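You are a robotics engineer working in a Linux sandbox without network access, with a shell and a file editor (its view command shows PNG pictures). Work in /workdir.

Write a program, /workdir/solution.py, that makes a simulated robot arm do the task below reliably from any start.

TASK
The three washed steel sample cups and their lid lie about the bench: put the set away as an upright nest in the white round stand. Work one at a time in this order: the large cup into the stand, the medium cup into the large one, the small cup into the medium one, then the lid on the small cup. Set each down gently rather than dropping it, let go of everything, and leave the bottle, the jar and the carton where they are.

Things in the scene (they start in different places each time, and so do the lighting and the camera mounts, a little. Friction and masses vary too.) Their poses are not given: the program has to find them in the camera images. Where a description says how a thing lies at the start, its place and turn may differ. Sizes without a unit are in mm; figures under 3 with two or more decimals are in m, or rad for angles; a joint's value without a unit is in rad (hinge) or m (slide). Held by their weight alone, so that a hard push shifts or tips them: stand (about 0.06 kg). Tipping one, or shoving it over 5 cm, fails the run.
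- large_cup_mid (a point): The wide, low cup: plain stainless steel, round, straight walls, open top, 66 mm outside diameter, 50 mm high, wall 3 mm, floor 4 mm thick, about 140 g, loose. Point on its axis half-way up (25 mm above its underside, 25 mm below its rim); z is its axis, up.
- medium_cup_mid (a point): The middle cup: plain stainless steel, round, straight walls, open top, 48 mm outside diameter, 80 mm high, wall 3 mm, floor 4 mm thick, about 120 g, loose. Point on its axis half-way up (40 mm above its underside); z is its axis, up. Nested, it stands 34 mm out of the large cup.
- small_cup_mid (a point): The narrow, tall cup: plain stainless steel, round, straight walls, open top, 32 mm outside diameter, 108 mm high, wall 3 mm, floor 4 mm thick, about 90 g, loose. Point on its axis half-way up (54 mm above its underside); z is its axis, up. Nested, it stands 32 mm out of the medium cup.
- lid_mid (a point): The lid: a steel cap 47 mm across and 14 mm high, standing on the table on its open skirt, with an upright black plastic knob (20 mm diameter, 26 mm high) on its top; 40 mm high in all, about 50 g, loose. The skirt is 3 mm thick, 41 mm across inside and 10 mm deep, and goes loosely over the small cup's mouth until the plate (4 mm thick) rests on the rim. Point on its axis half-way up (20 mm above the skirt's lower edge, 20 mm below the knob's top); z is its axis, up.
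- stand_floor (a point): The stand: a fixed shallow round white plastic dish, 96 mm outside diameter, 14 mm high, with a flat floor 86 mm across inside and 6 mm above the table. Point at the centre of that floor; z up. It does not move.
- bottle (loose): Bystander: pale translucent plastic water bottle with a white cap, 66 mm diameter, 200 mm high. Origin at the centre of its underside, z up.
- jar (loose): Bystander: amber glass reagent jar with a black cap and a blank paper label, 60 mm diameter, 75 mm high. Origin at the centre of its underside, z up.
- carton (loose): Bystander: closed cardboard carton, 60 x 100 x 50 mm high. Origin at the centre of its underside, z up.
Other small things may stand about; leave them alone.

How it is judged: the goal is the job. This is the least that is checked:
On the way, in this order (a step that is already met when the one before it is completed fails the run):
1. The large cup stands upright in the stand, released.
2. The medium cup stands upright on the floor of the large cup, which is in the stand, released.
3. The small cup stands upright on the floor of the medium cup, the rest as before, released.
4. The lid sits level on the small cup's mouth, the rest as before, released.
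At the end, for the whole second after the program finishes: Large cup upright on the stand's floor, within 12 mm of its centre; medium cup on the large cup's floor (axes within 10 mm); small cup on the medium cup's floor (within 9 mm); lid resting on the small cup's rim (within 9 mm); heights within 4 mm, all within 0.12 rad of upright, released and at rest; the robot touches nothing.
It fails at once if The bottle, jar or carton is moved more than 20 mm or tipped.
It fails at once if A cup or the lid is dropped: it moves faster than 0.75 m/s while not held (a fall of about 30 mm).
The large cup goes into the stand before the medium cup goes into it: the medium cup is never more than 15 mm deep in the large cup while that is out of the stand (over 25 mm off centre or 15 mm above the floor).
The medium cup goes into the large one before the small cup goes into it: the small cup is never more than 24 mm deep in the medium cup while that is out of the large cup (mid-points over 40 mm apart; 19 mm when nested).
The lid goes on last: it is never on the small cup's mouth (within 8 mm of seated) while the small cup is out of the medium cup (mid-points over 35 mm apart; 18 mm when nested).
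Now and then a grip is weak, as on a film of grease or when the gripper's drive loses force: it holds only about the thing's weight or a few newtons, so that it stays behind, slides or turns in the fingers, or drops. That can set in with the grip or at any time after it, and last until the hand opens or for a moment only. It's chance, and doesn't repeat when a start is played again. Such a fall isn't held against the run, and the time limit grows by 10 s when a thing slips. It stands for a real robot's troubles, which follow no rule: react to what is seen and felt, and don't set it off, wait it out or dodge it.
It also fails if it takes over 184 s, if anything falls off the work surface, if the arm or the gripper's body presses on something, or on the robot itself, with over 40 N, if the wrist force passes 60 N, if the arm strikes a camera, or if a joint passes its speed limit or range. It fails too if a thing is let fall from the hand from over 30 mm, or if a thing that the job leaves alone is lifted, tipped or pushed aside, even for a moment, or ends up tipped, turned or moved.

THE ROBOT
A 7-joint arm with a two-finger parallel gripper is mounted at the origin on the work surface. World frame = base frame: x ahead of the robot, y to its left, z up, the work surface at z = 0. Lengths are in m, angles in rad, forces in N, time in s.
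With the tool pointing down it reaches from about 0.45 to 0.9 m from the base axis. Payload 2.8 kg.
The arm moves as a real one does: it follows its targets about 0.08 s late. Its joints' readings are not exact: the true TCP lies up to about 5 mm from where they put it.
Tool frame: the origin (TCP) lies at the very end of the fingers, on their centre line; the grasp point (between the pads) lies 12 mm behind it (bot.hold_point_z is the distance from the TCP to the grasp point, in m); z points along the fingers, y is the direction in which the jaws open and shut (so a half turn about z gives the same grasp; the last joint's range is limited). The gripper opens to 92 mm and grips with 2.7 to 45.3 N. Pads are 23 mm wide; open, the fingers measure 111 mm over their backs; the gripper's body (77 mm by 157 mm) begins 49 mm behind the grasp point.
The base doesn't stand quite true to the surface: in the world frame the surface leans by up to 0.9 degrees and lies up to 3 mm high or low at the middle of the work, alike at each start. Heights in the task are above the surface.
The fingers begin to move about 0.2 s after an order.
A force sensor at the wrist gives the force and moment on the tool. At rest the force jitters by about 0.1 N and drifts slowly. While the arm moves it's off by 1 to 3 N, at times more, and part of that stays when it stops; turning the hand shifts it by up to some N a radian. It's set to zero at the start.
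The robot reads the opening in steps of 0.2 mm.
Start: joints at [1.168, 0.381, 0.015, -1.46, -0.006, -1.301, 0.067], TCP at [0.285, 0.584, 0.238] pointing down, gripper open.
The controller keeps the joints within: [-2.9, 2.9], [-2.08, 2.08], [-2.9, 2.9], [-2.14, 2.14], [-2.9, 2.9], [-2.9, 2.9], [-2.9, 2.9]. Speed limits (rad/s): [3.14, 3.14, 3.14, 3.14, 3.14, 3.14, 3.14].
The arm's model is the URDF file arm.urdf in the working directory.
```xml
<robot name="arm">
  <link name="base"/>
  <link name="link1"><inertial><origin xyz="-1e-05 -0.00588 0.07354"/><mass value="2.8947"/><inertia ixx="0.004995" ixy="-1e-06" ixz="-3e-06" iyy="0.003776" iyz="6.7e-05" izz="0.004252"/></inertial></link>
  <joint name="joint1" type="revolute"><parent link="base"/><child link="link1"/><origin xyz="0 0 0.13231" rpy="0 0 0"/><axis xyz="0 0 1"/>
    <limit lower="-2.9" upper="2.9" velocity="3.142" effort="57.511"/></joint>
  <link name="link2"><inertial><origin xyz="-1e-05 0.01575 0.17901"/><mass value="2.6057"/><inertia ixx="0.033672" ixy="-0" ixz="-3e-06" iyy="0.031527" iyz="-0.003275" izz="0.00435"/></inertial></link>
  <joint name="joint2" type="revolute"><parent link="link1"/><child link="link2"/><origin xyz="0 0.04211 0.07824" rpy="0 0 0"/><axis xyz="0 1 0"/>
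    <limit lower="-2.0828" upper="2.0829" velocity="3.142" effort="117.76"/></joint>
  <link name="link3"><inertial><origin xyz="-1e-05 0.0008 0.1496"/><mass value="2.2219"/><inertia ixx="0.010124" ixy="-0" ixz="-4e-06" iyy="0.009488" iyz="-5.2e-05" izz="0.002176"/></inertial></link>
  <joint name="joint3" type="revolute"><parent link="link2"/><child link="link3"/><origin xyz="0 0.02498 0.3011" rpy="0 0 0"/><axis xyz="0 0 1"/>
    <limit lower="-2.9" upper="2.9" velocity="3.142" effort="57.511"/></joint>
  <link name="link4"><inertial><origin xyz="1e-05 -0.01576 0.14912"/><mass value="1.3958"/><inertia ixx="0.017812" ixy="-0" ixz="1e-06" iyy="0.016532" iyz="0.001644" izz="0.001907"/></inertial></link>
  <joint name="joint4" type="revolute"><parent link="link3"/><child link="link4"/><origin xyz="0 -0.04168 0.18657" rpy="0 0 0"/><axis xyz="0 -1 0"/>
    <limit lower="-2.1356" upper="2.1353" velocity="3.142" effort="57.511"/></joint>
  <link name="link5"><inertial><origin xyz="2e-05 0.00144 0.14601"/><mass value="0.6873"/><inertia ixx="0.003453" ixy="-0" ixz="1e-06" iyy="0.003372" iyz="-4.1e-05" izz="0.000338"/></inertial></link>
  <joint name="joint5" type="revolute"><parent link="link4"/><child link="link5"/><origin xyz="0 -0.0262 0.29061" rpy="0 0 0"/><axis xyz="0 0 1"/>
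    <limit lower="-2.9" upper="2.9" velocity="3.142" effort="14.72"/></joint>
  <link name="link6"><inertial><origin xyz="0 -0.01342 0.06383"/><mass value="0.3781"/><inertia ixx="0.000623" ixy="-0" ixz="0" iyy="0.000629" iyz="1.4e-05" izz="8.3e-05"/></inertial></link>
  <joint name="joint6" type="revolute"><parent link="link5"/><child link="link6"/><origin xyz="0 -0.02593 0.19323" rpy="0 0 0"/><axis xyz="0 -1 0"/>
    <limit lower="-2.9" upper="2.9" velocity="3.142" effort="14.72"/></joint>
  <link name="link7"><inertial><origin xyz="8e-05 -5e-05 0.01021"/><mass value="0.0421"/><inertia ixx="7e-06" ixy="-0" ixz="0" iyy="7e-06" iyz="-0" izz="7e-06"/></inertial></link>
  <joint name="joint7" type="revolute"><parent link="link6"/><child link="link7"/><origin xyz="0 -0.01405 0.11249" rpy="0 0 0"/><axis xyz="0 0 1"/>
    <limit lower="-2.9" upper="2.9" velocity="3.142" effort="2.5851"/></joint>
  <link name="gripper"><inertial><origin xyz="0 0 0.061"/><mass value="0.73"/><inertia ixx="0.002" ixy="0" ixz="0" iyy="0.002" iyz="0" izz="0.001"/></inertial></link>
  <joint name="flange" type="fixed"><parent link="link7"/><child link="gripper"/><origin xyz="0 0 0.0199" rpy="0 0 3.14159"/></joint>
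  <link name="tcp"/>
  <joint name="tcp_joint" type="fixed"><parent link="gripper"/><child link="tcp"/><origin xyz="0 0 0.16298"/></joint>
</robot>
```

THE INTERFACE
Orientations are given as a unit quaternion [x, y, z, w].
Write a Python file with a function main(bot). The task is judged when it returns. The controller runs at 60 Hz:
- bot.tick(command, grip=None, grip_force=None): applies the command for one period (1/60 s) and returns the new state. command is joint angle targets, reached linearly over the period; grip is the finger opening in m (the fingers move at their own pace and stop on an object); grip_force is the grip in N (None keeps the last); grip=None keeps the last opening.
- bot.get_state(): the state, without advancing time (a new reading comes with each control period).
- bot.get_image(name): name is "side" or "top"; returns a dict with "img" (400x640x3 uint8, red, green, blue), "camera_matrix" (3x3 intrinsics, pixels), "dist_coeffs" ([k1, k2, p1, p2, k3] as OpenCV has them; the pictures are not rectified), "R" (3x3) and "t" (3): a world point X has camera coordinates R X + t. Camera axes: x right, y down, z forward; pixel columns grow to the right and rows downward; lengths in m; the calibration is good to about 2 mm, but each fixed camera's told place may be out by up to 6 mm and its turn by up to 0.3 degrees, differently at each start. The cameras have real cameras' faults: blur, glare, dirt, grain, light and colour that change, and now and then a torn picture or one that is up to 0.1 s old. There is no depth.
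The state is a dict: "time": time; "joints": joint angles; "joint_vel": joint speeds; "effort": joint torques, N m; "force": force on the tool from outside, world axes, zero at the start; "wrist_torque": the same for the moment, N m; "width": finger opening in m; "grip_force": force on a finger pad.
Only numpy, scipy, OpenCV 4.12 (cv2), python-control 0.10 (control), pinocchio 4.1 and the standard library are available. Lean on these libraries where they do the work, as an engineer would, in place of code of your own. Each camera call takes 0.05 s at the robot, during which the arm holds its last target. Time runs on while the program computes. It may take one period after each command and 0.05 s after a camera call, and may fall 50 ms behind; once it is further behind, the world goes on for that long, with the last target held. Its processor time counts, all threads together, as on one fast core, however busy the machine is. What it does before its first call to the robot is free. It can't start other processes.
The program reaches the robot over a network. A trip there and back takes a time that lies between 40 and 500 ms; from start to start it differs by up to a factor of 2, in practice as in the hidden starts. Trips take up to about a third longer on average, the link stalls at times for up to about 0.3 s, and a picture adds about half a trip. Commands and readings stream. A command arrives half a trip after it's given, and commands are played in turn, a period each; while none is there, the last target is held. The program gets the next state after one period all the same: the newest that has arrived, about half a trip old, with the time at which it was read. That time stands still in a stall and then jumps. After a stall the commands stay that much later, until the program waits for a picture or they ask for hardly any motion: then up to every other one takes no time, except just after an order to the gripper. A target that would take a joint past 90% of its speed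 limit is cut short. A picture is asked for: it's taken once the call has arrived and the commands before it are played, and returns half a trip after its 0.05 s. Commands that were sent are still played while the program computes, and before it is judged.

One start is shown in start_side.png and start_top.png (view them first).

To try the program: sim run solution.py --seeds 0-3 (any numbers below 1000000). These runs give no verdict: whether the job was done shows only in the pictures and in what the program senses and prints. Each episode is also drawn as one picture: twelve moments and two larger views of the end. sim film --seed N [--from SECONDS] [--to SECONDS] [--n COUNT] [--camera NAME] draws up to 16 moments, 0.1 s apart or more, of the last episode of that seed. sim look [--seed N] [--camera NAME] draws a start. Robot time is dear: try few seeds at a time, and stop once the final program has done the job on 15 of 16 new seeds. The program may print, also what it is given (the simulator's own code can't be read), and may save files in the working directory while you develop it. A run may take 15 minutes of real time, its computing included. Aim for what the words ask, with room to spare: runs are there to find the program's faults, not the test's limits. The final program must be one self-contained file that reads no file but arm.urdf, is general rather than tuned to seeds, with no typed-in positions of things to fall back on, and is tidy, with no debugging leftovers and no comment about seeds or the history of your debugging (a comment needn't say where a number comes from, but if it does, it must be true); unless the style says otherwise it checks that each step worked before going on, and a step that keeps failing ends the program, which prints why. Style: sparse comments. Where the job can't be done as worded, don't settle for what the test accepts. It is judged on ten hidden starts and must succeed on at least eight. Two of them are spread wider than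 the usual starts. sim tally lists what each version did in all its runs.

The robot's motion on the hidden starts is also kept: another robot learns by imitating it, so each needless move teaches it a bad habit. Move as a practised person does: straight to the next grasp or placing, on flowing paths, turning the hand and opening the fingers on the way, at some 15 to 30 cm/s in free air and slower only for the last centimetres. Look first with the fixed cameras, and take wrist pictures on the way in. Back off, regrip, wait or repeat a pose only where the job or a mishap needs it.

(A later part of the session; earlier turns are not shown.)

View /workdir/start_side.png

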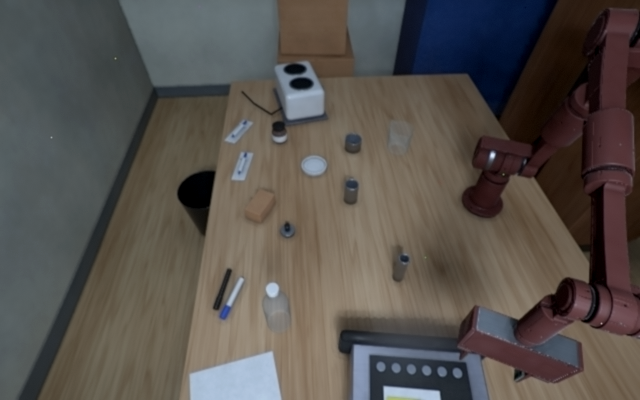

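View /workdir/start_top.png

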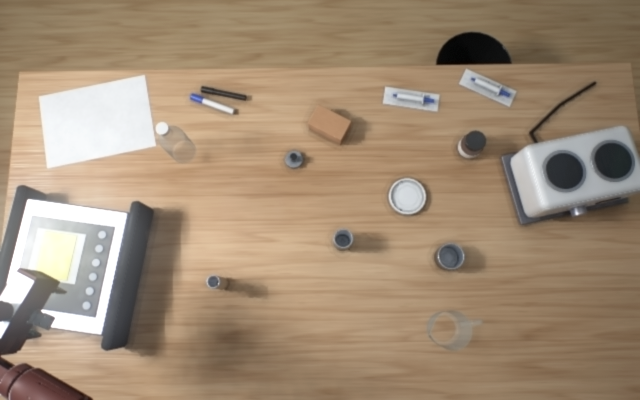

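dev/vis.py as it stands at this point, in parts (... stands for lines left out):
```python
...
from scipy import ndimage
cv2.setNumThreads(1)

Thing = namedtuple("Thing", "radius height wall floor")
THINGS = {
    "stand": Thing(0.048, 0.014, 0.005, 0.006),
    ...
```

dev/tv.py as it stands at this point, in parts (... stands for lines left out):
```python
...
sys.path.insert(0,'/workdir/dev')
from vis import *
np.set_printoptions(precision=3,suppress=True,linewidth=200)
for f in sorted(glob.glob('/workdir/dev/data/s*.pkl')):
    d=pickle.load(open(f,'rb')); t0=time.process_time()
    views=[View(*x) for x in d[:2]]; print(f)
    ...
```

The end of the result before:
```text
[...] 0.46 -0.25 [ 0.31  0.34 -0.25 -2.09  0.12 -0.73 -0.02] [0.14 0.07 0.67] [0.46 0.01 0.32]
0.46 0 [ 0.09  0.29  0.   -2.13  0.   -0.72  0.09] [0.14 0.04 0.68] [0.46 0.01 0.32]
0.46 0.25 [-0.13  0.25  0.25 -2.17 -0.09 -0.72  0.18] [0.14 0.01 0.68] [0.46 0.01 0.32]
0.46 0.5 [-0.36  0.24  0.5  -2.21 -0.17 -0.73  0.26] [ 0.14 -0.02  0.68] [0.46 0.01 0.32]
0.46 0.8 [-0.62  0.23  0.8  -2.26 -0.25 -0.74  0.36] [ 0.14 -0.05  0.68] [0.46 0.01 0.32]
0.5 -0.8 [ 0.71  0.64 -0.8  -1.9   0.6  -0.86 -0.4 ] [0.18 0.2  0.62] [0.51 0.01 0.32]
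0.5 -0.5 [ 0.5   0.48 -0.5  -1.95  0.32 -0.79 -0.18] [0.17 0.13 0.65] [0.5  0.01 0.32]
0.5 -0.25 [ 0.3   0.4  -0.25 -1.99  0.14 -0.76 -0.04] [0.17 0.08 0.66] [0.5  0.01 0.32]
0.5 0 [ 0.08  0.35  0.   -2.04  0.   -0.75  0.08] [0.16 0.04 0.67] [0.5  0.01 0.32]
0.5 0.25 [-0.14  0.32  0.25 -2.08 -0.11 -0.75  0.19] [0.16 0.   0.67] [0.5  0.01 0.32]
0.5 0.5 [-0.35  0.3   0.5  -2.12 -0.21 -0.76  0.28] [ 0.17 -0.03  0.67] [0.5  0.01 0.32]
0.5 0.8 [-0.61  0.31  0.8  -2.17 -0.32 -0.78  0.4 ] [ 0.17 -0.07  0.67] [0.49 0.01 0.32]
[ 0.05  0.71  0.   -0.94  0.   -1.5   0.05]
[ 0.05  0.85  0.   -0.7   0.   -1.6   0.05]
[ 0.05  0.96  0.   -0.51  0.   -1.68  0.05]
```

```bash
cd /workdir; cat > solution.py <<'E'
"""Nest three steel cups and their lid in the stand.

Things are found by matching rendered models in the two fixed cameras. A Kalman filter that
also sees the hand ties cameras, arm and bench together; wrist force ends each set-down.
"""
import itertools
from collections import deque, namedtuple

import cv2
import numpy as np
import pinocchio as pin
from scipy import ndimage
from scipy.interpolate import BSpline, CubicSpline
from scipy.optimize import approx_fprime

cv2.setNumThreads(1)

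DT = 1 / 60
UP = np.array([0.0, 0.0, 1.0])
CAMERAS = ("top", "side")

STAND, LARGE, MEDIUM, SMALL, LID = NEST = ("stand", "large cup", "medium cup", "small cup", "lid")
JAR, BOTTLE = "jar", "bottle"
Size = namedtuple("Size", "radius height wall floor")
SIZE = {
    STAND: Size(0.048, 0.014, 0.005, 0.006),
    LARGE: Size(0.033, 0.050, 0.003, 0.004),
    MEDIUM: Size(0.024, 0.080, 0.003, 0.004),
    SMALL: Size(0.016, 0.108, 0.003, 0.004),
    LID: Size(0.0235, 0.040, 0.003, 0.010),
    JAR: Size(0.030, 0.075, 0, 0),
    BOTTLE: Size(0.033, 0.200, 0, 0),
}
SUPPORT = dict(zip(NEST[1:], NEST))
SEAT = {LARGE: 0.006, MEDIUM: 0.004, SMALL: 0.004, LID: 0.098}  # underside above the support's
GRIP_WIDTH = {LARGE: 0.066, MEDIUM: 0.048, SMALL: 0.032, LID: 0.020}
GRIP_HEIGHT = {LARGE: 0.024, MEDIUM: 0.056, SMALL: 0.085, LID: 0.020}  # TCP above the underside
GRIP_FORCE = 18.0
MAX_OPENING = 0.092

FREE_SPEED, ENTRY_SPEED, TOUCH_SPEED = 0.28, 0.05, 0.015
ACCELERATION, JOINT_SPEED = 0.8, 1.7
TRAVEL_HEIGHT = 0.05  # the carton's: nothing moves sideways below it
ATTEMPTS = 4


class Mishap(Exception):
    """A step went wrong and may be tried again."""


class Failure(Exception):
    """The job cannot go on."""


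# ---------------------------------------------------------------- kinematics

MODEL = pin.buildModelFromUrdf("arm.urdf")
DATA = MODEL.createData()
TCP = MODEL.getFrameId("tcp")


def tool_pose(q):
    pin.framesForwardKinematics(MODEL, DATA, q)
    return DATA.oMf[TCP].copy()


def pointing_down(yaw):
    c, s = np.cos(yaw), np.sin(yaw)
    return np.array([[c, s, 0], [s, -c, 0], [0, 0, -1.0]])


def swivel_for(point):
    """Joint 3 angle that keeps the elbow off its limit close to the base."""
    return -np.clip(14 * (0.483 - np.hypot(*point[:2])), 0, 1.5)


def solve_ik(point, rotation, swivel, q):
    for _ in range(20):
        pose = tool_pose(q)
        error = np.r_[point - pose.translation, pin.log3(rotation @ pose.rotation.T), swivel - q[2]]
        if np.abs(error).max() < 5e-5:
            return q
        J = pin.computeFrameJacobian(MODEL, DATA, q, TCP, pin.LOCAL_WORLD_ALIGNED)
        step = np.linalg.solve(np.vstack([J, np.eye(7)[2]]), error)
        q = q + step / max(1, np.abs(step).max() / 0.4)
    raise Failure(f"the arm cannot reach {point.round(3)}")


# ---------------------------------------------------------------- shapes
# A shape is a list of layers, back to front. A layer is a list of point sets, and covers
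# the part of a picture that all their convex hulls share.

ANGLES = np.linspace(0, 2 * np.pi, 32, endpoint=False)
BALL = np.array([p / np.linalg.norm(p) for p in itertools.product((-1, 0, 1), repeat=3) if any(p)])


def ring(radius, *heights):
    return np.vstack([np.c_[radius * np.cos(ANGLES), radius * np.sin(ANGLES), np.full(len(ANGLES), z)]
                      for z in heights])


def box(xs, ys, zs):
    return np.array(list(itertools.product(xs, ys, zs)), float)


def vessel(r, h, wall, floor):
    mouth = ring(r - wall, h)
    return [[ring(r, 0, h)], [ring(r, h)], [mouth], [mouth, ring(r - wall, floor)]]


def placed(shape, position, rotation=np.eye(3)):
    return [[points @ rotation.T + position for points in layer] for layer in shape]


SHAPE = {name: vessel(*SIZE[name]) for name in (STAND, LARGE, MEDIUM, SMALL)}
SHAPE[LID] = [[ring(0.0235, 0, 0.014)], [ring(0.0235, 0.014)], [ring(0.010, 0.014, 0.040)]]
SHAPE[JAR] = [[ring(0.030, 0.008, 0.040)], [np.vstack([ring(0.030, 0.040), ring(0.025, 0.062)])],
              [ring(0.025, 0.062, 0.075)]]
SHAPE[BOTTLE] = [[np.vstack([ring(0.033, 0, 0.150), ring(0.015, 0.180)])], [ring(0.015, 0.182, 0.200)]]
HAND = [[box((-0.0205, 0.0205), (-0.077, 0.077), (-0.083, -0.162))],
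        [box((-0.0205, 0.0205), (-0.072, 0.072), (-0.162,))]]
HAND_MARK = np.array([0, 0, -0.145])
BRACKET = [[box((-0.060, -0.024), (-0.020, 0.030), (-0.120, -0.060))]]
FINGERS = [[box((-0.014, 0.014), (-0.075, 0.075), (-0.080, 0))]]
LINKS = [(7, (0, 0, 0), (0, 0, -0.11), 0.026), (6, (0, 0.06, 0), (0, -0.015, 0), 0.029),
         (5, (0, 0, 0), (0, 0, 0.19), 0.019), (5, (0, 0, -0.08), (0, 0, 0.04), 0.040),
         (4, (0, 0, 0), (0, -0.026, 0.2), 0.04), (4, (0, 0.07, 0), (0, -0.05, 0), 0.06),
         (3, (0, 0, -0.3), (0, 0, 0.18), 0.06)]

# Typical (lightness, blueness) of each layer against the bench.
STEEL = [(-0.28, 0.0), (0.12, 0.55), (-0.28, 0.45), (-0.35, 0.45)]
TINT = {STAND: [(0.0, 0.4), (0.45, 0.95), (0.1, 0.6), (0.52, 1.25)], LARGE: STEEL, MEDIUM: STEEL, SMALL: STEEL,
        LID: [(-0.38, -0.1), (-0.12, 0.52), (-0.48, 0.27)], JAR: [(0.3, 0.6), (-0.2, 0.2), (-0.55, 0.25)],
        BOTTLE: [(-0.03, 0.25), (0.45, 1.2)]}
# Radius and height of the round face by which each thing is first spotted.
FACE = {name: SIZE[name][:2] for name in SIZE} | {LID: (0.0235, 0.014), JAR: (0.025, 0.075), BOTTLE: (0.015, 0.2)}


def arm_shape(q):
    tool_pose(q)
    return [[np.vstack([BALL * radius + DATA.oMi[joint].act(np.array(end, float)) for end in (a, b)])]
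            for joint, a, b, radius in LINKS]


# ---------------------------------------------------------------- vision

CELL = 0.004
GRID = np.stack(np.meshgrid(0.2 + CELL * np.arange(200), -0.64 + CELL * np.arange(320), indexing="ij"), -1)
GRID_RADIUS = np.linalg.norm(GRID, axis=2)
Match = namedtuple("Match", "shift quality spread")


class View:
    """One picture, with colours taken relative to the bench's."""

    def __init__(self, camera, shot):
        self.camera, self.img = camera, shot["img"]
        self.K, self.dist, R, self.t = (np.array(shot[k], float) for k in ("camera_matrix", "dist_coeffs", "R", "t"))
        self.rvec, self.eye = cv2.Rodrigues(R)[0], -R.T @ self.t
        spots = GRID[45:140:5, 75:245:5].reshape(-1, 2)
        u, v = np.clip(self.project(np.c_[spots, np.zeros(len(spots))]).astype(int), 0, self.size - 1).T
        bench = np.maximum(np.median(self.img[v, u], axis=0), 2)
        self.mix = np.array([[1 / 3, 1 / 3, 1 / 3], [-2, 0, 2], [2, -4, 2]]) / bench

    @property
    def size(self):
        return np.array(self.img.shape[1::-1])

    def features(self, corner=(0, 0), size=None):
        """Lightness, blueness and redness of a patch."""
        size = self.size if size is None else size
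        patch = cv2.getRectSubPix(self.img, tuple(size), tuple(corner + (size - 1) / 2), patchType=cv2.CV_32F)
        return cv2.transform(patch, self.mix)

    def project(self, points):
        return cv2.projectPoints(points.reshape(-1, 3), self.rvec, self.t, self.K, self.dist)[0].reshape(-1, 2)

    def on_plane(self, pixel, z):
        ray = cv2.undistortPoints(pixel.reshape(1, 1, 2), self.K, self.dist).ravel()
        ray = cv2.Rodrigues(self.rvec)[0].T @ np.r_[ray, 1]
        return self.eye + ray * (z - self.eye[2]) / ray[2]

    def rectified(self, image, z):
        """The image resampled on GRID at height z."""
        rows, cols = GRID.shape[0] // 8, GRID.shape[1] // 8
        coarse = GRID.reshape(rows, 8, cols, 8, 2).mean((1, 3)).reshape(-1, 2)
        pixels = self.project(np.c_[coarse, np.full(len(coarse), z)]).reshape(rows, cols, 2)
        lookup = cv2.resize(pixels.astype(np.float32), GRID.shape[1::-1])
        return cv2.remap(image, lookup, None, cv2.INTER_LINEAR, borderMode=cv2.BORDER_REPLICATE)

    def paint(self, shape, corner, size, fine=1):
        """Number of the front layer at each pixel of a patch, 0 for none."""
        labels = np.zeros(size[::-1] * fine, np.uint8)
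        for number, layer in enumerate(shape, 1):
            inside = True
            for points in layer:
                pixels = ((self.project(points) - corner + 0.5) * fine - 0.5).clip(-2000, 2000)
                hull = cv2.convexHull(np.round(pixels * 16).astype(np.int32))
                inside = inside & (cv2.fillConvexPoly(np.zeros_like(labels), hull, 1, shift=4) > 0)
            labels[inside] = number
        return labels

    def template(self, shape, behind, hidden, margin):
        """Patch corner, share of each pixel that each layer covers, and the pixels that count."""
        pixels = self.project(np.vstack([layer[0] for layer in shape]))
        corner = np.floor(pixels.min(0)).astype(int) - margin - 1
        size = np.ceil(pixels.max(0)).astype(int) + margin + 2 - corner
        labels = self.paint([*behind, *shape], corner, size, 4)
        cover = np.array([cv2.resize(np.float32(labels == n + 1), tuple(size), interpolation=cv2.INTER_AREA)
                          for n in range(len(behind) + len(shape))])
        own = cover[len(behind):].sum(0) > 0.3
        window = ndimage.distance_transform_edt(~own) <= margin
        window &= self.paint(hidden, corner, size) == 0
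        v, u = np.indices(window.shape) + corner[::-1, None, None]
        window &= (u >= 0) & (v >= 0) & (u < self.size[0]) & (v < self.size[1])
        seen = (window & own).sum() / max(own.sum(), 1)
        return corner, ndimage.gaussian_filter(cover, (0, 0.8, 0.8)), window, seen

    def match(self, shape, reach, tint=None, behind=(), hidden=(), least_seen=0.5, refine=True):
        """Pixel shift at which the shape, with free layer colours, best explains the picture.

        The quality is the share of the patch's variance explained, less what contradicts
        the tint. None if too little of the shape is in sight.
        """
        corner, cover, window, seen = self.template(shape, behind, hidden, 3)
        if seen < least_seen:
            return None
        size, (v, u) = np.array(window.shape[::-1]), np.nonzero(window)
        layers = cover[:, v, u].T
        basis = np.c_[np.ones(len(u)), (u - u.mean()) / 20, (v - v.mean()) / 20, layers]
        known = 3 + len(behind)
        used = (basis ** 2).sum(0) > 0.5
        Q = np.linalg.qr(basis[:, used])[0].astype(np.float32)
        ground = used[:known].sum()

        wide = self.features(corner - reach, size + 2 * reach)
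        span = 2 * reach + 1
        offsets = (np.arange(span)[:, None] * wide.shape[1] + np.arange(span)).ravel()
        values = wide.reshape(-1, 3).take((v * wide.shape[1] + u)[:, None] + offsets, axis=0).reshape(len(u), -1)
        parts = Q.T @ values
        per_shift = lambda a: (a * a).sum(0).reshape(-1, 3).sum(1)
        variance = per_shift(values) - per_shift(parts[:ground]) + 1e-3 * len(u)
        quality = per_shift(parts[ground:]) / variance
        if tint is not None:
            expected = Q[:, ground:].T @ layers[:, len(behind):] @ np.array(tint)
            found = parts[ground:].reshape(len(expected), -1, 3)[..., :2]
            agreement = np.einsum("kc,ksc->s", expected, found) / np.linalg.norm(expected)
            quality = (quality + agreement * np.abs(agreement) / variance) / 2
        best = np.argmax(quality)
        shift = np.array(divmod(best, span))[::-1] - float(reach)
        if not refine:
            return Match(shift, quality[best], None)

        slopes = np.stack([np.gradient(cover, axis=axis)[:, v, u].T for axis in (2, 1)])
        weight = np.ones(len(u))
        for _ in range(6):
            values = cv2.warpAffine(wide, np.c_[np.eye(2), reach + shift], tuple(size), borderMode=cv2.BORDER_REPLICATE,
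                                    flags=cv2.INTER_CUBIC | cv2.WARP_INVERSE_MAP)[v, u]
            weighted = basis.T * weight
            fit = np.linalg.solve(weighted @ basis + 1e-3 * np.eye(basis.shape[1]), weighted)
            colours = fit @ values
            error = values - basis @ colours
            J = slopes @ colours[3:]
            J = (J - basis @ (fit @ J)).reshape(2, -1)
            Jw = J * np.repeat(weight, 3)
            inverse = np.linalg.inv(Jw @ J.T + 1e-6 * np.eye(2))
            shift -= np.clip(inverse @ Jw @ error.ravel(), -0.7, 0.7)
            squares = (error ** 2).sum(1)
            weight = 1 / (1 + squares / (4 * np.median(squares) + 1e-6))
        return Match(shift, quality[best], inverse * np.mean(weight * squares))


class Survey:
    """Search of the whole bench in one picture from each camera."""

    def __init__(self, views, hidden=()):
        self.views, self.hidden = views, hidden
        self.features = [view.features() for view in views]
        self.ambient = [cv2.blur(f[..., 0], (41, 41)) + 0.1 for f in self.features]

    def spots(self, name, count):
        radius, z = FACE[name]
        half = int(radius / CELL) + 4
        distance = np.hypot(*np.mgrid[-half:half + 1, -half:half + 1]) * CELL
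        inner, outer = distance < radius, (distance > radius + 0.002) & (distance < radius + 0.012)
        kernel = inner / inner.sum() - outer / outer.sum()
        lightness = {STAND: 1, BOTTLE: 1, JAR: -1}.get(name, -0.5)
        score = 0
        for view, f, ambient in zip(self.views, self.features, self.ambient):
            cue = view.rectified((f[..., 1] + lightness * f[..., 0]) / ambient, z)
            score += np.sqrt(cv2.dilate(cv2.filter2D(cue, -1, kernel), np.ones((3, 3))).clip(0))
        score = cv2.GaussianBlur(score, (0, 0), 1) * ((GRID_RADIUS > 0.35) & (GRID_RADIUS < (0.87 if name in NEST else 0.97)))
        score *= np.abs(GRID[..., 1]) < 0.55
        peaks = (score == cv2.dilate(score, np.ones((9, 9)))) & (score > 0)
        return GRID[peaks][np.argsort(-score[peaks])[:count]]

    def options(self, name, count=7):
        """(score, place) of the likeliest places for an upright thing, best first."""
        found = []
        for spot in self.spots(name, count):
            middle = np.r_[spot, SIZE[name].height / 2]
            shape = placed(SHAPE[name], np.r_[spot, 0])
            matches = [(view, view.match(shape, 4, TINT[name], hidden=self.hidden, refine=False)) for view in self.views]
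            matches = [(view, m) for view, m in matches if m]
            if matches:
                places = [view.on_plane(view.project(middle)[0] + m.shift, middle[2])[:2] for view, m in matches]
                disagreement = max(0, np.linalg.norm(places[0] - places[-1]) - 0.015)
                score = np.mean([m.quality for _, m in matches]) - 10 * disagreement - 0.1 * (len(matches) == 1)
                found.append((score, np.mean(places, axis=0)))
        return sorted(found, key=lambda option: -option[0])

    def assign(self):
        """The best set of places, one for each thing, in which no two overlap."""
        names = list(SIZE)
        choices = [self.options(name, 4 if name == STAND else 7)[:3] for name in names]
        choices = [[o for o in options if o[0] > options[0][0] - 0.2] + [(0.2, None)] for options in choices]

        def apart(pair):
            (a, (_, p)), (b, (_, q)) = pair
            return p is None or q is None or np.hypot(*(p - q)) > 0.8 * (SIZE[a].radius + SIZE[b].radius)

        ranked = sorted(itertools.product(*choices), key=lambda combination: -sum(s for s, _ in combination))
        best = next(c for c in ranked if all(map(apart, itertools.combinations(zip(names, c), 2))))
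        return {name: place for name, (_, place) in zip(names, best) if place is not None}

    def clutter(self, known):
        """Columns (x, y, radius, top) of whatever else both cameras see standing on the bench."""
        masks = []
        for view, f, ambient in zip(self.views, self.features, self.ambient):
            foreign = (f[..., 1] > 0.45 * f[..., 0]) | (f[..., 0] < 0.25 * ambient)
            explained = cv2.dilate(view.paint(known, np.zeros(2), view.size), np.ones((9, 9))) > 0
            masks.append(cv2.morphologyEx(np.uint8(foreign & ~explained), cv2.MORPH_OPEN, np.ones((5, 5))))
        top = np.zeros(GRID.shape[:2])
        for z in (0.05, 0.08, 0.11, 0.14):
            top[np.all([view.rectified(mask, z) for view, mask in zip(self.views, masks)], axis=0)] = z + 0.02
        edge = (top > ndimage.minimum_filter(top, 7))[::3, ::3]
        return np.c_[GRID[::3, ::3][edge], np.full(edge.sum(), 0.008), top[::3, ::3][edge]]


# ---------------------------------------------------------------- estimation

class World:
    """Extended Kalman filter for the errors of cameras, joints and bench, and where things are."""

    def __init__(self, places):
        camera = (np.zeros(7), [0.0035] * 3 + [0.0025] * 3 + [0.002])  # shift, turn, zoom
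        blocks = {name: camera for name in CAMERAS}
        blocks["joints"] = (np.zeros(7), [0.0025] * 7)
        blocks["bench"] = (np.zeros(3), [0.002, 0.008, 0.008])  # height, slopes
        blocks["held"] = (np.zeros(3), [0.001] * 3)  # underside of the held thing, tool frame
        blocks |= {name: (np.r_[places[name], 0], [0.03] * 3) for name in NEST}
        ends = np.cumsum([len(mean) for mean, _ in blocks.values()])
        self.at = {name: slice(end - len(mean), end) for (name, (mean, _)), end in zip(blocks.items(), ends)}
        self.x = np.concatenate([mean for mean, _ in blocks.values()])
        self.P = np.diag(np.concatenate([sigma for _, sigma in blocks.values()]) ** 2)
        for name in NEST:
            self.rest_on_bench(name)

    def part(self, name, x=None):
        return (self.x if x is None else x)[self.at[name]]

    def bench_height(self, point, x=None):
        return self.part("bench", x) @ [1, point[0] - 0.6, point[1]]

    def upright(self, x=None):
        _, dx, dy = self.part("bench", x)
        return pin.exp3(np.array([dy, -dx, 0]))

    def axis_point(self, name, height, x=None):
        return self.part(name, x) + self.upright(x)[:, 2] * height

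    def hand(self, q, x=None):
        return tool_pose(q + self.part("joints", x))

    def pixel(self, view, point, x=None):
        error = self.part(view.camera, x)
        pixel = view.project(point + error[:3] + pin.skew(error[3:6]) @ (point - view.eye))[0]
        return pixel + error[6] * (pixel - view.K[:2, 2])

    def observe(self, predict, measured, noise, gate=16):
        H = np.atleast_2d(approx_fprime(self.x, predict, 1e-6))
        innovation = np.atleast_1d(measured - predict(self.x))
        S = H @ self.P @ H.T + noise
        if innovation @ np.linalg.solve(S, innovation) > gate:
            return False
        gain = np.linalg.solve(S, H @ self.P).T
        self.x = self.x + gain @ innovation
        self.P = self.P - gain @ S @ gain.T
        return True

    def assign(self, name, value, sigma):
        F = np.eye(len(self.x))
        F[self.at[name]] = approx_fprime(self.x, value, 1e-6)
        self.x[self.at[name]] = value(self.x)
        self.P = F @ self.P @ F.T
        self.P[self.at[name], self.at[name]] += np.diag(np.square(sigma))

    def rest_on_bench(self, name):
        self.assign(name, lambda x: np.r_[self.part(name, x)[:2], self.bench_height(self.part(name, x), x)],
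                    [0, 0, 0.0003])

    def shape(self, name):
        return placed(SHAPE[name], self.part(name), self.upright())

    def sight(self, view, shape, mark, blur, least_quality, reach, **context):
        """Match a shape and use it as a sighting of the point mark(x). None if out of sight."""
        point = mark(self.x)
        expected = self.pixel(view, point)
        slide = view.on_plane(expected, point[2]) - point
        context = {k: placed(v, slide) if k in ("behind", "hidden") else v for k, v in context.items()}
        match = view.match(placed(shape, slide), reach, **context)
        if match is None:
            return None
        return match.quality > least_quality and self.observe(
            lambda x: self.pixel(view, mark(x), x), expected + match.shift, blur ** 2 * np.eye(2) + 9 * match.spread)

    def see_hand(self, view, q, reach):
        pose = self.hand(q)
        hidden = arm_shape(q + self.part("joints"))
        if pose.actInv(view.eye)[0] < 0.1:
            hidden += placed(BRACKET, pose.translation, pose.rotation)
        return self.sight(view, placed(HAND, pose.translation, pose.rotation), lambda x: self.hand(q, x).act(HAND_MARK),
                          0.45, 0.5, reach, hidden=hidden, least_seen=0.25)

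    def robot_shape(self, q):
        pose = self.hand(q)
        return arm_shape(q + self.part("joints")) + placed(HAND + BRACKET + FINGERS, pose.translation, pose.rotation)

    def see_thing(self, view, name, q, reach=3, inside=()):
        shape = self.shape(name)
        if inside and name != LID:
            r, h = SIZE[name][:2]
            rim = self.part(inside[-1])[2] + SIZE[inside[-1]].height - self.part(name)[2]
            shape[0] = placed([[ring(r, rim, h)]], self.part(name), self.upright())[0]
        return self.sight(view, shape, lambda x: self.axis_point(name, 0.8 * FACE[name][1], x),
                          0.3 if view.camera == "top" else 0.45, 0.25, reach, tint=None if inside else TINT[name],
                          behind=[layer for other in inside for layer in self.shape(other)],
                          hidden=self.robot_shape(q), least_seen=0.8)


# ---------------------------------------------------------------- motion

def clearances(points, yaws, obstacles, opening, load=None):
    """Gap between the hand with its load and each obstacle column, for each pose."""
    dx, dy = (obstacles[:, k] - points[:, k, None] for k in (0, 1))
    c, s = np.cos(yaws)[:, None], np.sin(yaws)[:, None]
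    along, across = c * dx + s * dy, np.abs(s * dx - c * dy)
    above = points[:, 2, None] - obstacles[:, 3]
    parts = [(0, 0.013, opening / 2 + 0.010, 0), (0, 0.022, 0.079, 0.061), (-0.03, 0.03, 0.03, 0.061)]
    gaps = [np.maximum(np.hypot((np.abs(along - x) - half_x).clip(0), (across - half_y).clip(0)) - obstacles[:, 2],
                       above + bottom) for x, half_x, half_y, bottom in parts]
    if load:
        gaps.append(np.maximum(np.hypot(dx, dy) - obstacles[:, 2] - SIZE[load].radius, above - GRIP_HEIGHT[load] - 0.01))
    return np.min(gaps, axis=0)


def arch(a, b, yaw_a, yaw_b, rise_a, rise_b):
    """Curve that leaves a upwards and reaches b downwards: points, yaws and progress across."""
    length = max(np.linalg.norm((b - a)[:2]), 1e-6)
    bend = min(0.07 / length, 0.35)
    za, zb = a[2] + rise_a, b[2] + rise_b
    control = [(0, a[2]), (0, za), (bend, max(za, za + (zb - za) * bend)),
               (1 - bend, max(zb, zb + (za - zb) * bend)), (1, zb), (1, b[2])]
    s, z = BSpline([0, 0, 0, 0, 0.33, 0.67, 1, 1, 1, 1], control, 3)(np.linspace(0, 1, 80)).T
    line = a[:2] + s[:, None] * (b - a)[:2]
    radius = np.linalg.norm(line, axis=1)
    swing = np.clip((0.53 - radius.min()) / 0.045, 0, 1)  # swing round the base when passing close to it
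    line *= (1 + swing * ((radius[0] + s * (radius[-1] - radius[0])) / radius - 1))[:, None]
    return np.c_[line, z], yaw_a + (yaw_b - yaw_a) * s * s * (3 - 2 * s), s


def clear_arch(a, b, yaw_a, yaw_b, obstacles, opening, load, least_rise):
    """The lowest arch that keeps its distance from every obstacle."""
    ends = clearances(np.array([a, b]), np.array([yaw_a, yaw_b]), obstacles, opening, load)
    wanted = np.minimum(ends.min(0) - 0.002, 0.02)
    for extra_a, extra_b in sorted(itertools.product(0.025 * np.arange(12), repeat=2), key=lambda e: sum(e) + max(e) / 2):
        points, yaws, s = arch(a, b, yaw_a, yaw_b, least_rise[0] + extra_a, least_rise[1] + extra_b)
        if np.all(clearances(points[::2], yaws[::2], obstacles, opening, load) >= wanted):
            return points, yaws, s
    raise Failure("there is no clear path")


def timed(points, joints, caps):
    """Joint targets, one a period, along a path from rest to rest."""
    tangent = np.diff(points, axis=0)
    ds = np.maximum(np.linalg.norm(tangent, axis=1), 1e-6)
    ds = np.maximum(ds, np.abs(np.diff(joints, axis=0)).max(1) * FREE_SPEED / JOINT_SPEED)
    s = np.r_[0, np.cumsum(ds)]
    curvature = np.r_[0, np.linalg.norm(np.diff(tangent / ds[:, None], axis=0), axis=1) / (ds[1:] + ds[:-1]) * 2, 0]
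    fine = np.linspace(0, s[-1], max(int(s[-1] / 0.0005), 3))
    squared = np.interp(fine, s, np.minimum(caps ** 2, 1.2 * ACCELERATION / (curvature + 1e-6)))
    squared[[0, -1]] = 0
    ramp = 2 * ACCELERATION * fine
    squared = np.minimum(np.minimum.accumulate(squared - ramp) + ramp,
                         np.minimum.accumulate((squared + ramp)[::-1])[::-1] - ramp)
    speed = np.sqrt(squared.clip(0))
    t = np.r_[0, np.cumsum(2 * np.diff(fine) / (speed[1:] + speed[:-1]))]
    travelled = ndimage.uniform_filter1d(np.interp(np.arange(-2 * DT, t[-1] + 4 * DT, DT), t, fine), 7, mode="nearest")
    return CubicSpline(s, joints)(travelled)


def straight(a, b, step=0.004):
    return np.linspace(a, b, int(np.linalg.norm(b - a) / step) + 2)


class Arm:
    """Streams joint targets and keeps the recent readings."""

    def __init__(self, bot):
        self.bot = bot
        self.state = bot.get_state()
        self.q = np.array(self.state["joints"])
        rotation = tool_pose(self.q).rotation
        self.yaw = np.arctan2(rotation[1, 0], rotation[0, 0])
        self.opening, self.order = MAX_OPENING, None
        self.wrench = deque(maxlen=60)

    @property
    def joints(self):
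        return np.array(self.state["joints"])

    def grip(self, opening):
        self.opening = self.order = min(opening, MAX_OPENING)

    def step(self, q):
        self.q = q
        self.state = self.bot.tick(q, grip=self.order, grip_force=GRIP_FORCE if self.order is not None else None)
        self.order = None
        self.wrench.append(np.r_[self.state["force"], self.state["wrist_torque"]])

    def hold(self, seconds):
        for _ in range(round(seconds / DT)):
            self.step(self.q)

    def settle(self, longest=0.6):
        for _ in range(round(longest / DT)):
            self.step(self.q)
            lag = np.linalg.norm(tool_pose(self.q).translation - tool_pose(self.joints).translation)
            if lag < 0.0025 and np.abs(self.state["joint_vel"]).max() < 0.012:
                return

    def mean_wrench(self, count):
        return np.mean(list(self.wrench)[-count:], axis=0)

    def brake(self, velocity, periods=8):
        for k in range(periods):
            self.step(self.q + velocity * (1 - (k + 1) / periods))

    def look(self):
        views = [View(camera, self.bot.get_image(camera)) for camera in CAMERAS]
        self.state = self.bot.get_state()
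        return views


# ---------------------------------------------------------------- the job

class Job:
    def __init__(self, bot):
        self.arm = Arm(bot)
        self.load = None
        self.nested = [STAND]
        self.calibrated = False
        for _ in range(ATTEMPTS):
            survey = Survey(self.arm.look())
            places = survey.assign()
            missing = [name for name in NEST if name not in places]
            if not missing:
                break
        else:
            raise Failure("cannot find the " + ", ".join(missing))
        self.world = World(places)
        for name, view in itertools.product(NEST, survey.views):
            self.world.see_thing(view, name, self.arm.joints, 5)
        others = {name: place for name, place in places.items() if name not in NEST}
        known = [layer for name, place in places.items() for layer in placed(SHAPE[name], np.r_[place, 0])]
        self.bystanders = np.vstack([[*place, SIZE[name].radius + 0.005, SIZE[name].height] for name, place in others.items()]
                                    + [survey.clutter(known + self.world.robot_shape(self.arm.joints))])

    # -- moving

    @property
    def target(self):
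        return self.world.hand(self.arm.q).translation

    @property
    def position(self):
        return self.world.hand(self.arm.joints).translation

    def obstacles(self, without=()):
        things = [(self.world.part(name), SIZE[name]) for name in NEST if name not in without and name != self.load]
        return np.vstack([[p[0], p[1], size.radius, p[2] + size.height] for p, size in things] + [self.bystanders])

    def best_yaw(self, point, opening, without):
        """A roomy direction for the jaws that needs little turning."""
        bearing = np.arctan2(point[1], point[0])
        yaws = self.arm.yaw + np.radians(np.arange(-180, 181, 6))
        yaws = yaws[np.abs(yaws - bearing) < 2.2]
        room = clearances(np.tile(point, (len(yaws), 1)), yaws, self.obstacles(without), opening).min(1)
        cost = 100 * (0.022 - room).clip(0) + 300 * (0.008 - room).clip(0)
        return yaws[np.argmin(cost + 0.1 * np.abs(yaws - self.arm.yaw) + 0.25 * (yaws - 0.35) ** 2)]

    def targets_along(self, points, yaws, progress, caps):
        keep = np.r_[True, np.abs(np.diff(np.c_[points, yaws], axis=0)).max(1) > 1e-6]
        if keep.sum() < 2:
            return self.arm.q[None]
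        offsets = self.world.part("joints")
        q = self.arm.q + offsets
        swivels = q[2] + (swivel_for(points[-1]) - q[2]) * progress
        joints = []
        for point, yaw, swivel in zip(points[keep], yaws[keep], swivels[keep]):
            q = solve_ik(point, pointing_down(yaw), swivel, q)
            joints.append(q - offsets)
        joints = np.array(joints)
        joints += np.linspace(1, 0, len(joints))[:, None] * (self.arm.q - joints[0])
        if np.any(np.abs(joints) > MODEL.upperPositionLimit - 0.01):
            raise Failure(f"a joint's range does not allow going to {points[-1].round(3)}")
        return timed(points[keep], joints, caps[keep])

    def route(self, goal, yaw, exit_z, entry_z, speed_at, opening):
        """Straight up to exit_z, over in an arch, and straight down from entry_z to the goal."""
        start = self.target
        a, b = np.r_[start[:2], max(start[2], exit_z)], np.r_[goal[:2], max(goal[2], entry_z)]
        rises = [0.035 * (a[2] > start[2]), 0.035 * (b[2] > goal[2] or b[2] < a[2])]
        curve, yaws, progress = clear_arch(a, b, self.arm.yaw, yaw, self.obstacles(), opening, self.load, rises)
        up, down = straight(start, a), straight(b, goal, 0.002)
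        pad = lambda values: np.pad(values, (len(up), len(down)), mode="edge")
        caps = np.r_[np.minimum(FREE_SPEED, 0.08 + 5 * (up[:, 2] - start[2])), np.full(len(curve), FREE_SPEED),
                     [speed_at(z) for z in down[:, 2]]]
        return self.targets_along(np.vstack([up, curve, down]), pad(yaws), pad(progress), caps)

    def line(self, goal, speed):
        points = straight(self.target, goal)
        n = len(points)
        return self.targets_along(points, np.full(n, self.arm.yaw), np.zeros(n), np.full(n, speed))

    def follow(self, targets, limit=None, on_the_way=None):
        """Play joint targets. Returns False if stopped by an upward force over limit(z)."""
        arm = self.arm
        for q in targets:
            velocity = q - arm.q
            arm.step(q)
            rotation = tool_pose(q).rotation
            turn = np.arctan2(rotation[1, 0], rotation[0, 0]) - arm.yaw
            arm.yaw += (turn + np.pi) % (2 * np.pi) - np.pi
            if self.load and arm.state["width"] < GRIP_WIDTH[self.load] - 0.008:
                arm.brake(velocity)
                raise Mishap(f"the {self.load} slipped out of the fingers")
            if on_the_way:
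                on_the_way()
            if limit and self.pushed_up() > limit(self.position[2]):
                return False
        return True

    def pushed_up(self):
        fz = np.array(self.arm.wrench)[:, 2]
        return np.min(fz[-3:]) - np.median(fz) if len(fz) > 20 else 0.0

    # -- picking

    def approach(self, name):
        world, arm = self.world, self.arm
        opening = min(GRIP_WIDTH[name] + 0.028, MAX_OPENING)
        grasp = lambda: world.axis_point(name, GRIP_HEIGHT[name])
        top = world.axis_point(name, SIZE[name].height)[2]
        yaw = self.best_yaw(grasp(), opening, [name])
        speed_at = lambda z: 0.07 + 4 * max(0, z - top - 0.005)
        exit_z = max(self.target[2] + 0.04, TRAVEL_HEIGHT) if self.calibrated else 0
        entry_z = max(top + 0.012, TRAVEL_HEIGHT)

        def set_fingers():
            if arm.opening != opening and self.target[2] > exit_z:
                arm.grip(opening)
            arm.keep = None

        if self.calibrated:
            targets = self.route(grasp(), yaw, exit_z, entry_z, speed_at, max(opening, arm.opening))
        else:
            above = np.r_[grasp()[:2], top + 0.025]
            self.follow(self.route(above, yaw, exit_z, 0, lambda z: FREE_SPEED, opening))
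            arm.settle()
            for view in arm.look():
                world.see_hand(view, arm.joints, 7)
            self.calibrated = True
            goal = grasp()
            points = straight(self.target, goal, 0.002)
            ease = np.clip(np.linspace(0, 2, len(points)), 0, 1)[:, None]
            points[:, :2] = points[0, :2] + (goal - points[0])[:2] * ease * (2 - ease)
            n = len(points)
            targets = self.targets_along(points, np.full(n, yaw), np.zeros(n), np.array([speed_at(z) for z in points[:, 2]]))
        if not self.follow(targets, lambda z: 6.0, set_fingers):
            raise Mishap(f"the hand met something on its way to the {name}")

    def pick(self, name):
        world, arm = self.world, self.arm
        self.approach(name)
        arm.hold(0.05)
        arm.grip(0)
        arm.settle()
        for view in arm.look():
            world.see_hand(view, arm.joints, 3)
            world.see_thing(view, self.nested[-1], arm.joints, 3, self.nested[:-1])
        q = arm.joints
        world.assign("held", lambda x: world.hand(q, x).actInv(world.part(name, x)) * [1, 0, 1], [0.0005] * 3)
        for _ in range(60):
            if arm.state["grip_force"] > 0.6 * GRIP_FORCE:
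                break
            arm.hold(DT)
        self.load = name
        if abs(arm.state["width"] - GRIP_WIDTH[name]) > 0.004:
            raise Mishap(f"the fingers closed to {arm.state['width'] * 1000:.0f} mm, not on the {name}")

    # -- placing

    def place(self, name):
        world, arm = self.world, self.arm
        support = SUPPORT[name]
        rim_height = SIZE[support].height
        seat = world.axis_point(support, SEAT[name])
        seat[:2] = world.axis_point(support, (SEAT[name] + rim_height) / 2)[:2]
        yaw = self.best_yaw(seat + UP * GRIP_HEIGHT[name], GRIP_WIDTH[name] + 0.02, self.nested)
        goal = seat - pointing_down(yaw) @ world.part("held")
        rim_z = goal[2] + rim_height - SEAT[name]
        hang = goal[2] - seat[2]

        def speed_at(z):
            return min(FREE_SPEED, TOUCH_SPEED + 6 * max(0, z - goal[2] - 0.003),
                       ENTRY_SPEED + 6 * max(0, abs(z - rim_z) - 0.003))

        limit = lambda z: 2.5 if z < goal[2] + 0.006 else 4.0
        exit_z = self.target[2] + TRAVEL_HEIGHT
        entry_z = max(rim_z + 0.02, hang + TRAVEL_HEIGHT)
        free = self.follow(self.route(goal - UP * 0.003, yaw, exit_z, entry_z, speed_at, GRIP_WIDTH[name]), limit)
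        if free:
            free = self.follow(self.line(goal - UP * 0.012, 0.01), limit)
        if free:
            raise Mishap(f"the {name} met no support")
        touch = self.position
        print(name, "touch", (touch - goal) * 1000, "held", world.part("held") * 1000)
        self.follow(self.line(np.r_[self.target[:2], touch[2] + 0.0005], 0.05))
        self.release(name)

    def release(self, name):
        world, arm = self.world, self.arm
        support = SUPPORT[name]
        self.load = None
        arm.grip(GRIP_WIDTH[name] + 0.02)
        arm.hold(0.1)
        q = arm.joints
        for view in arm.look():
            world.see_hand(view, q, 3)
        world.assign(name, lambda x: np.r_[world.hand(q, x).act(world.part("held", x))[:2],
                                           world.part(support, x)[2] + SEAT[name]], [0.001, 0.001, 0.0003])
        for _ in range(60):
            if arm.state["width"] > GRIP_WIDTH[name] + 0.012:
                break
            arm.hold(DT)
        self.nested.append(name)

    def run(self):
        for name in NEST[1:]:
            self.pick(name)
            self.place(name)
        self.follow(self.line(self.target + UP * 0.1, 0.2))
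        self.arm.settle()
        for view in self.arm.look():
            self.world.see_thing(view, LID, self.arm.joints, 3, self.nested[:-1])


def main(bot):
    try:
        Job(bot).run()
    except (Failure, Mishap) as failure:
        print("Stopped:", failure)
E
cat > dev/ts.py <<'E'
import sys,pickle,glob,time
sys.path.insert(0,'/workdir')
from solution import *
np.set_printoptions(precision=2,suppress=True,linewidth=200)
q0=np.array([1.168, 0.381, 0.015, -1.46, -0.006, -1.301, 0.067])
T=[];RES={}
for f in sorted(glob.glob('/workdir/dev/data/s*.pkl')):
    d=pickle.load(open(f,'rb')); t0=time.process_time()
    views=[View(*x) for x in d[:2]]; S=Survey(views); places=S.assign(); t1=time.process_time()
    W=World(places); ok=[W.see_thing(v,n,q0,5) for n in NEST for v in views]; t2=time.process_time()
    known=[l for n,p in places.items() for l in placed(SHAPE[n],np.r_[p,0])]
    cl=S.clutter(known+W.robot_shape(q0)); t3=time.process_time()
    print(f[-8:],all(ok),len(cl),np.diff([t0,t1,t2,t3]),W.part('bench')*1e3,' '.join('%s:%s'%(n[:3],'/'.join('%.2f'%o[0] for o in S.options(n)[:2])) for n in SIZE))
    for n in NEST:
        for v in views:
            p=W.axis_point(n,.8*FACE[n][1]); sl=v.on_plane(W.pixel(v,p),p[2])-p
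            RES.setdefault((n,v.camera),[]).append(v.match(placed(W.shape(n),sl),2,TINT[n]).shift)
    im=np.clip(views[0].img*(130/views[0].img.mean()),0,255).astype(np.uint8)[...,::-1].copy()
    for n,p in places.items(): cv2.putText(im,n[:3],tuple(views[0].project(np.r_[p,0])[0].astype(int)),0,.5,(255,0,0),1)
    for c in cl: cv2.circle(im,tuple(views[0].project(np.r_[c[:2],0])[0].astype(int)),2,(0,int(c[3]*1600),255-int(c[3]*1600)),-1)
    T.append(im)
for k,r in RES.items(): print(k,np.mean(r,0),np.std(r,0))
cv2.imwrite('/workdir/dev/g.png',np.vstack([np.hstack(T[i*3:i*3+3]) for i in range(4)]))
E
export OMP_NUM_THREADS=1 OPENBLAS_NUM_THREADS=1; python dev/ts.py
```

View /workdir/dev/g.png

```text
a/s0.pkl True 491 [0.54 0.15 0.08] [-0.1   1.33  2.71] sta:0.89/0.44 lar:0.76/0.45 med:0.66/0.43 sma:0.56/0.39 lid:0.79/0.45 jar:0.80/0.39 bot:0.57/0.28
a/s1.pkl True 515 [0.5  0.17 0.09] [0.27 3.49 1.51] sta:0.84/0.35 lar:0.74/0.44 med:0.71/0.35 sma:0.63/0.29 lid:0.75/0.44 jar:0.60/0.46 bot:0.63/0.25
/s10.pkl True 476 [0.53 0.17 0.09] [-0.43  3.81 -1.37] sta:0.89/0.48 lar:0.75/0.40 med:0.63/0.51 sma:0.65/0.36 lid:0.75/0.42 jar:0.70/0.51 bot:0.77/0.20
/s11.pkl True 482 [0.59 0.23 0.13] [-0.2   2.4  -2.52] sta:0.89/0.52 lar:0.67/0.43 med:0.63/0.43 sma:0.61/0.33 lid:0.72/0.49 jar:0.74/0.39 bot:0.57/0.30
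/s13.pkl True 494 [0.59 0.21 0.12] [0.49 1.16 0.93] sta:0.83/0.39 lar:0.66/0.50 med:0.74/0.34 sma:0.56/0.44 lid:0.72/0.46 jar:0.65/0.39 bot:0.65/0.24
/s16.pkl False 493 [0.76 0.25 0.13] [-0.33  7.78  1.8 ] sta:0.87/0.42 lar:0.65/0.40 med:0.59/0.31 sma:0.47/0.31 lid:0.75/0.44 jar:0.71/0.36 bot:0.76/0.27
/s17.pkl True 520 [0.75 0.25 0.13] [ 0.25  3.33 -1.19] sta:0.87/0.39 lar:0.72/0.48 med:0.68/0.42 sma:0.59/0.36 lid:0.76/0.47 jar:0.69/0.42 bot:0.74/0.15
/s18.pkl True 518 [0.53 0.2  0.1 ] [-0.4   1.46  0.54] sta:0.83/0.44 lar:0.74/0.42 med:0.69/0.44 sma:0.62/0.31 lid:0.73/0.47 jar:0.73/0.46 bot:0.49/0.27
a/s2.pkl True 527 [0.62 0.25 0.13] [-0.45  2.18 -1.92] sta:0.88/0.49 lar:0.70/0.47 med:0.61/0.43 sma:0.56/0.33 lid:0.77/0.45 jar:0.68/0.44 bot:0.63/0.32
/s22.pkl True 478 [0.95 0.26 0.12] [-0.05  2.84  4.99] sta:0.87/0.38 lar:0.75/0.47 med:0.74/0.50 sma:0.66/0.32 lid:0.73/0.47 jar:0.76/0.43 bot:0.71/0.23
/s23.pkl True 512 [0.6  0.2  0.12] [-0.09  0.38  2.12] sta:0.90/0.45 lar:0.59/0.45 med:0.70/0.43 sma:0.62/0.32 lid:0.68/0.45 jar:0.75/0.44 bot:0.65/0.27
a/s4.pkl True 541 [0.58 0.19 0.11] [ 0.21 -6.69  6.29] sta:0.87/0.41 lar:0.63/0.41 med:0.57/0.44 sma:0.51/0.33 lid:0.46/0.40 jar:0.71/0.43 bot:0.75/0.26
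a/s8.pkl True 637 [0.62 0.19 0.1 ] [0.19 3.72 0.04] sta:0.85/0.42 lar:0.62/0.43 med:0.57/0.30 sma:0.53/0.31 lid:0.70/0.46 jar:0.63/0.34 bot:0.71/0.24
('stand', 'top') [-0.06  0.01] [0.07 0.07]
('stand', 'side') [-0.08 -0.4 ] [0.16 0.32]
('large cup', 'top') [ 0.03 -0.  ] [0.07 0.07]
('large cup', 'side') [-0.    0.14] [0.14 0.19]
('medium cup', 'top') [ 0.02 -0.02] [0.06 0.06]
('medium cup', 'side') [0.02 0.1 ] [0.17 0.21]
('small cup', 'top') [ 0.02 -0.01] [0.04 0.05]
('small cup', 'side') [-0.32  0.31] [0.99 1.08]
('lid', 'top') [ 0.03 -0.01] [0.1  0.07]
('lid', 'side') [0.   0.03] [0.18 0.17]
```

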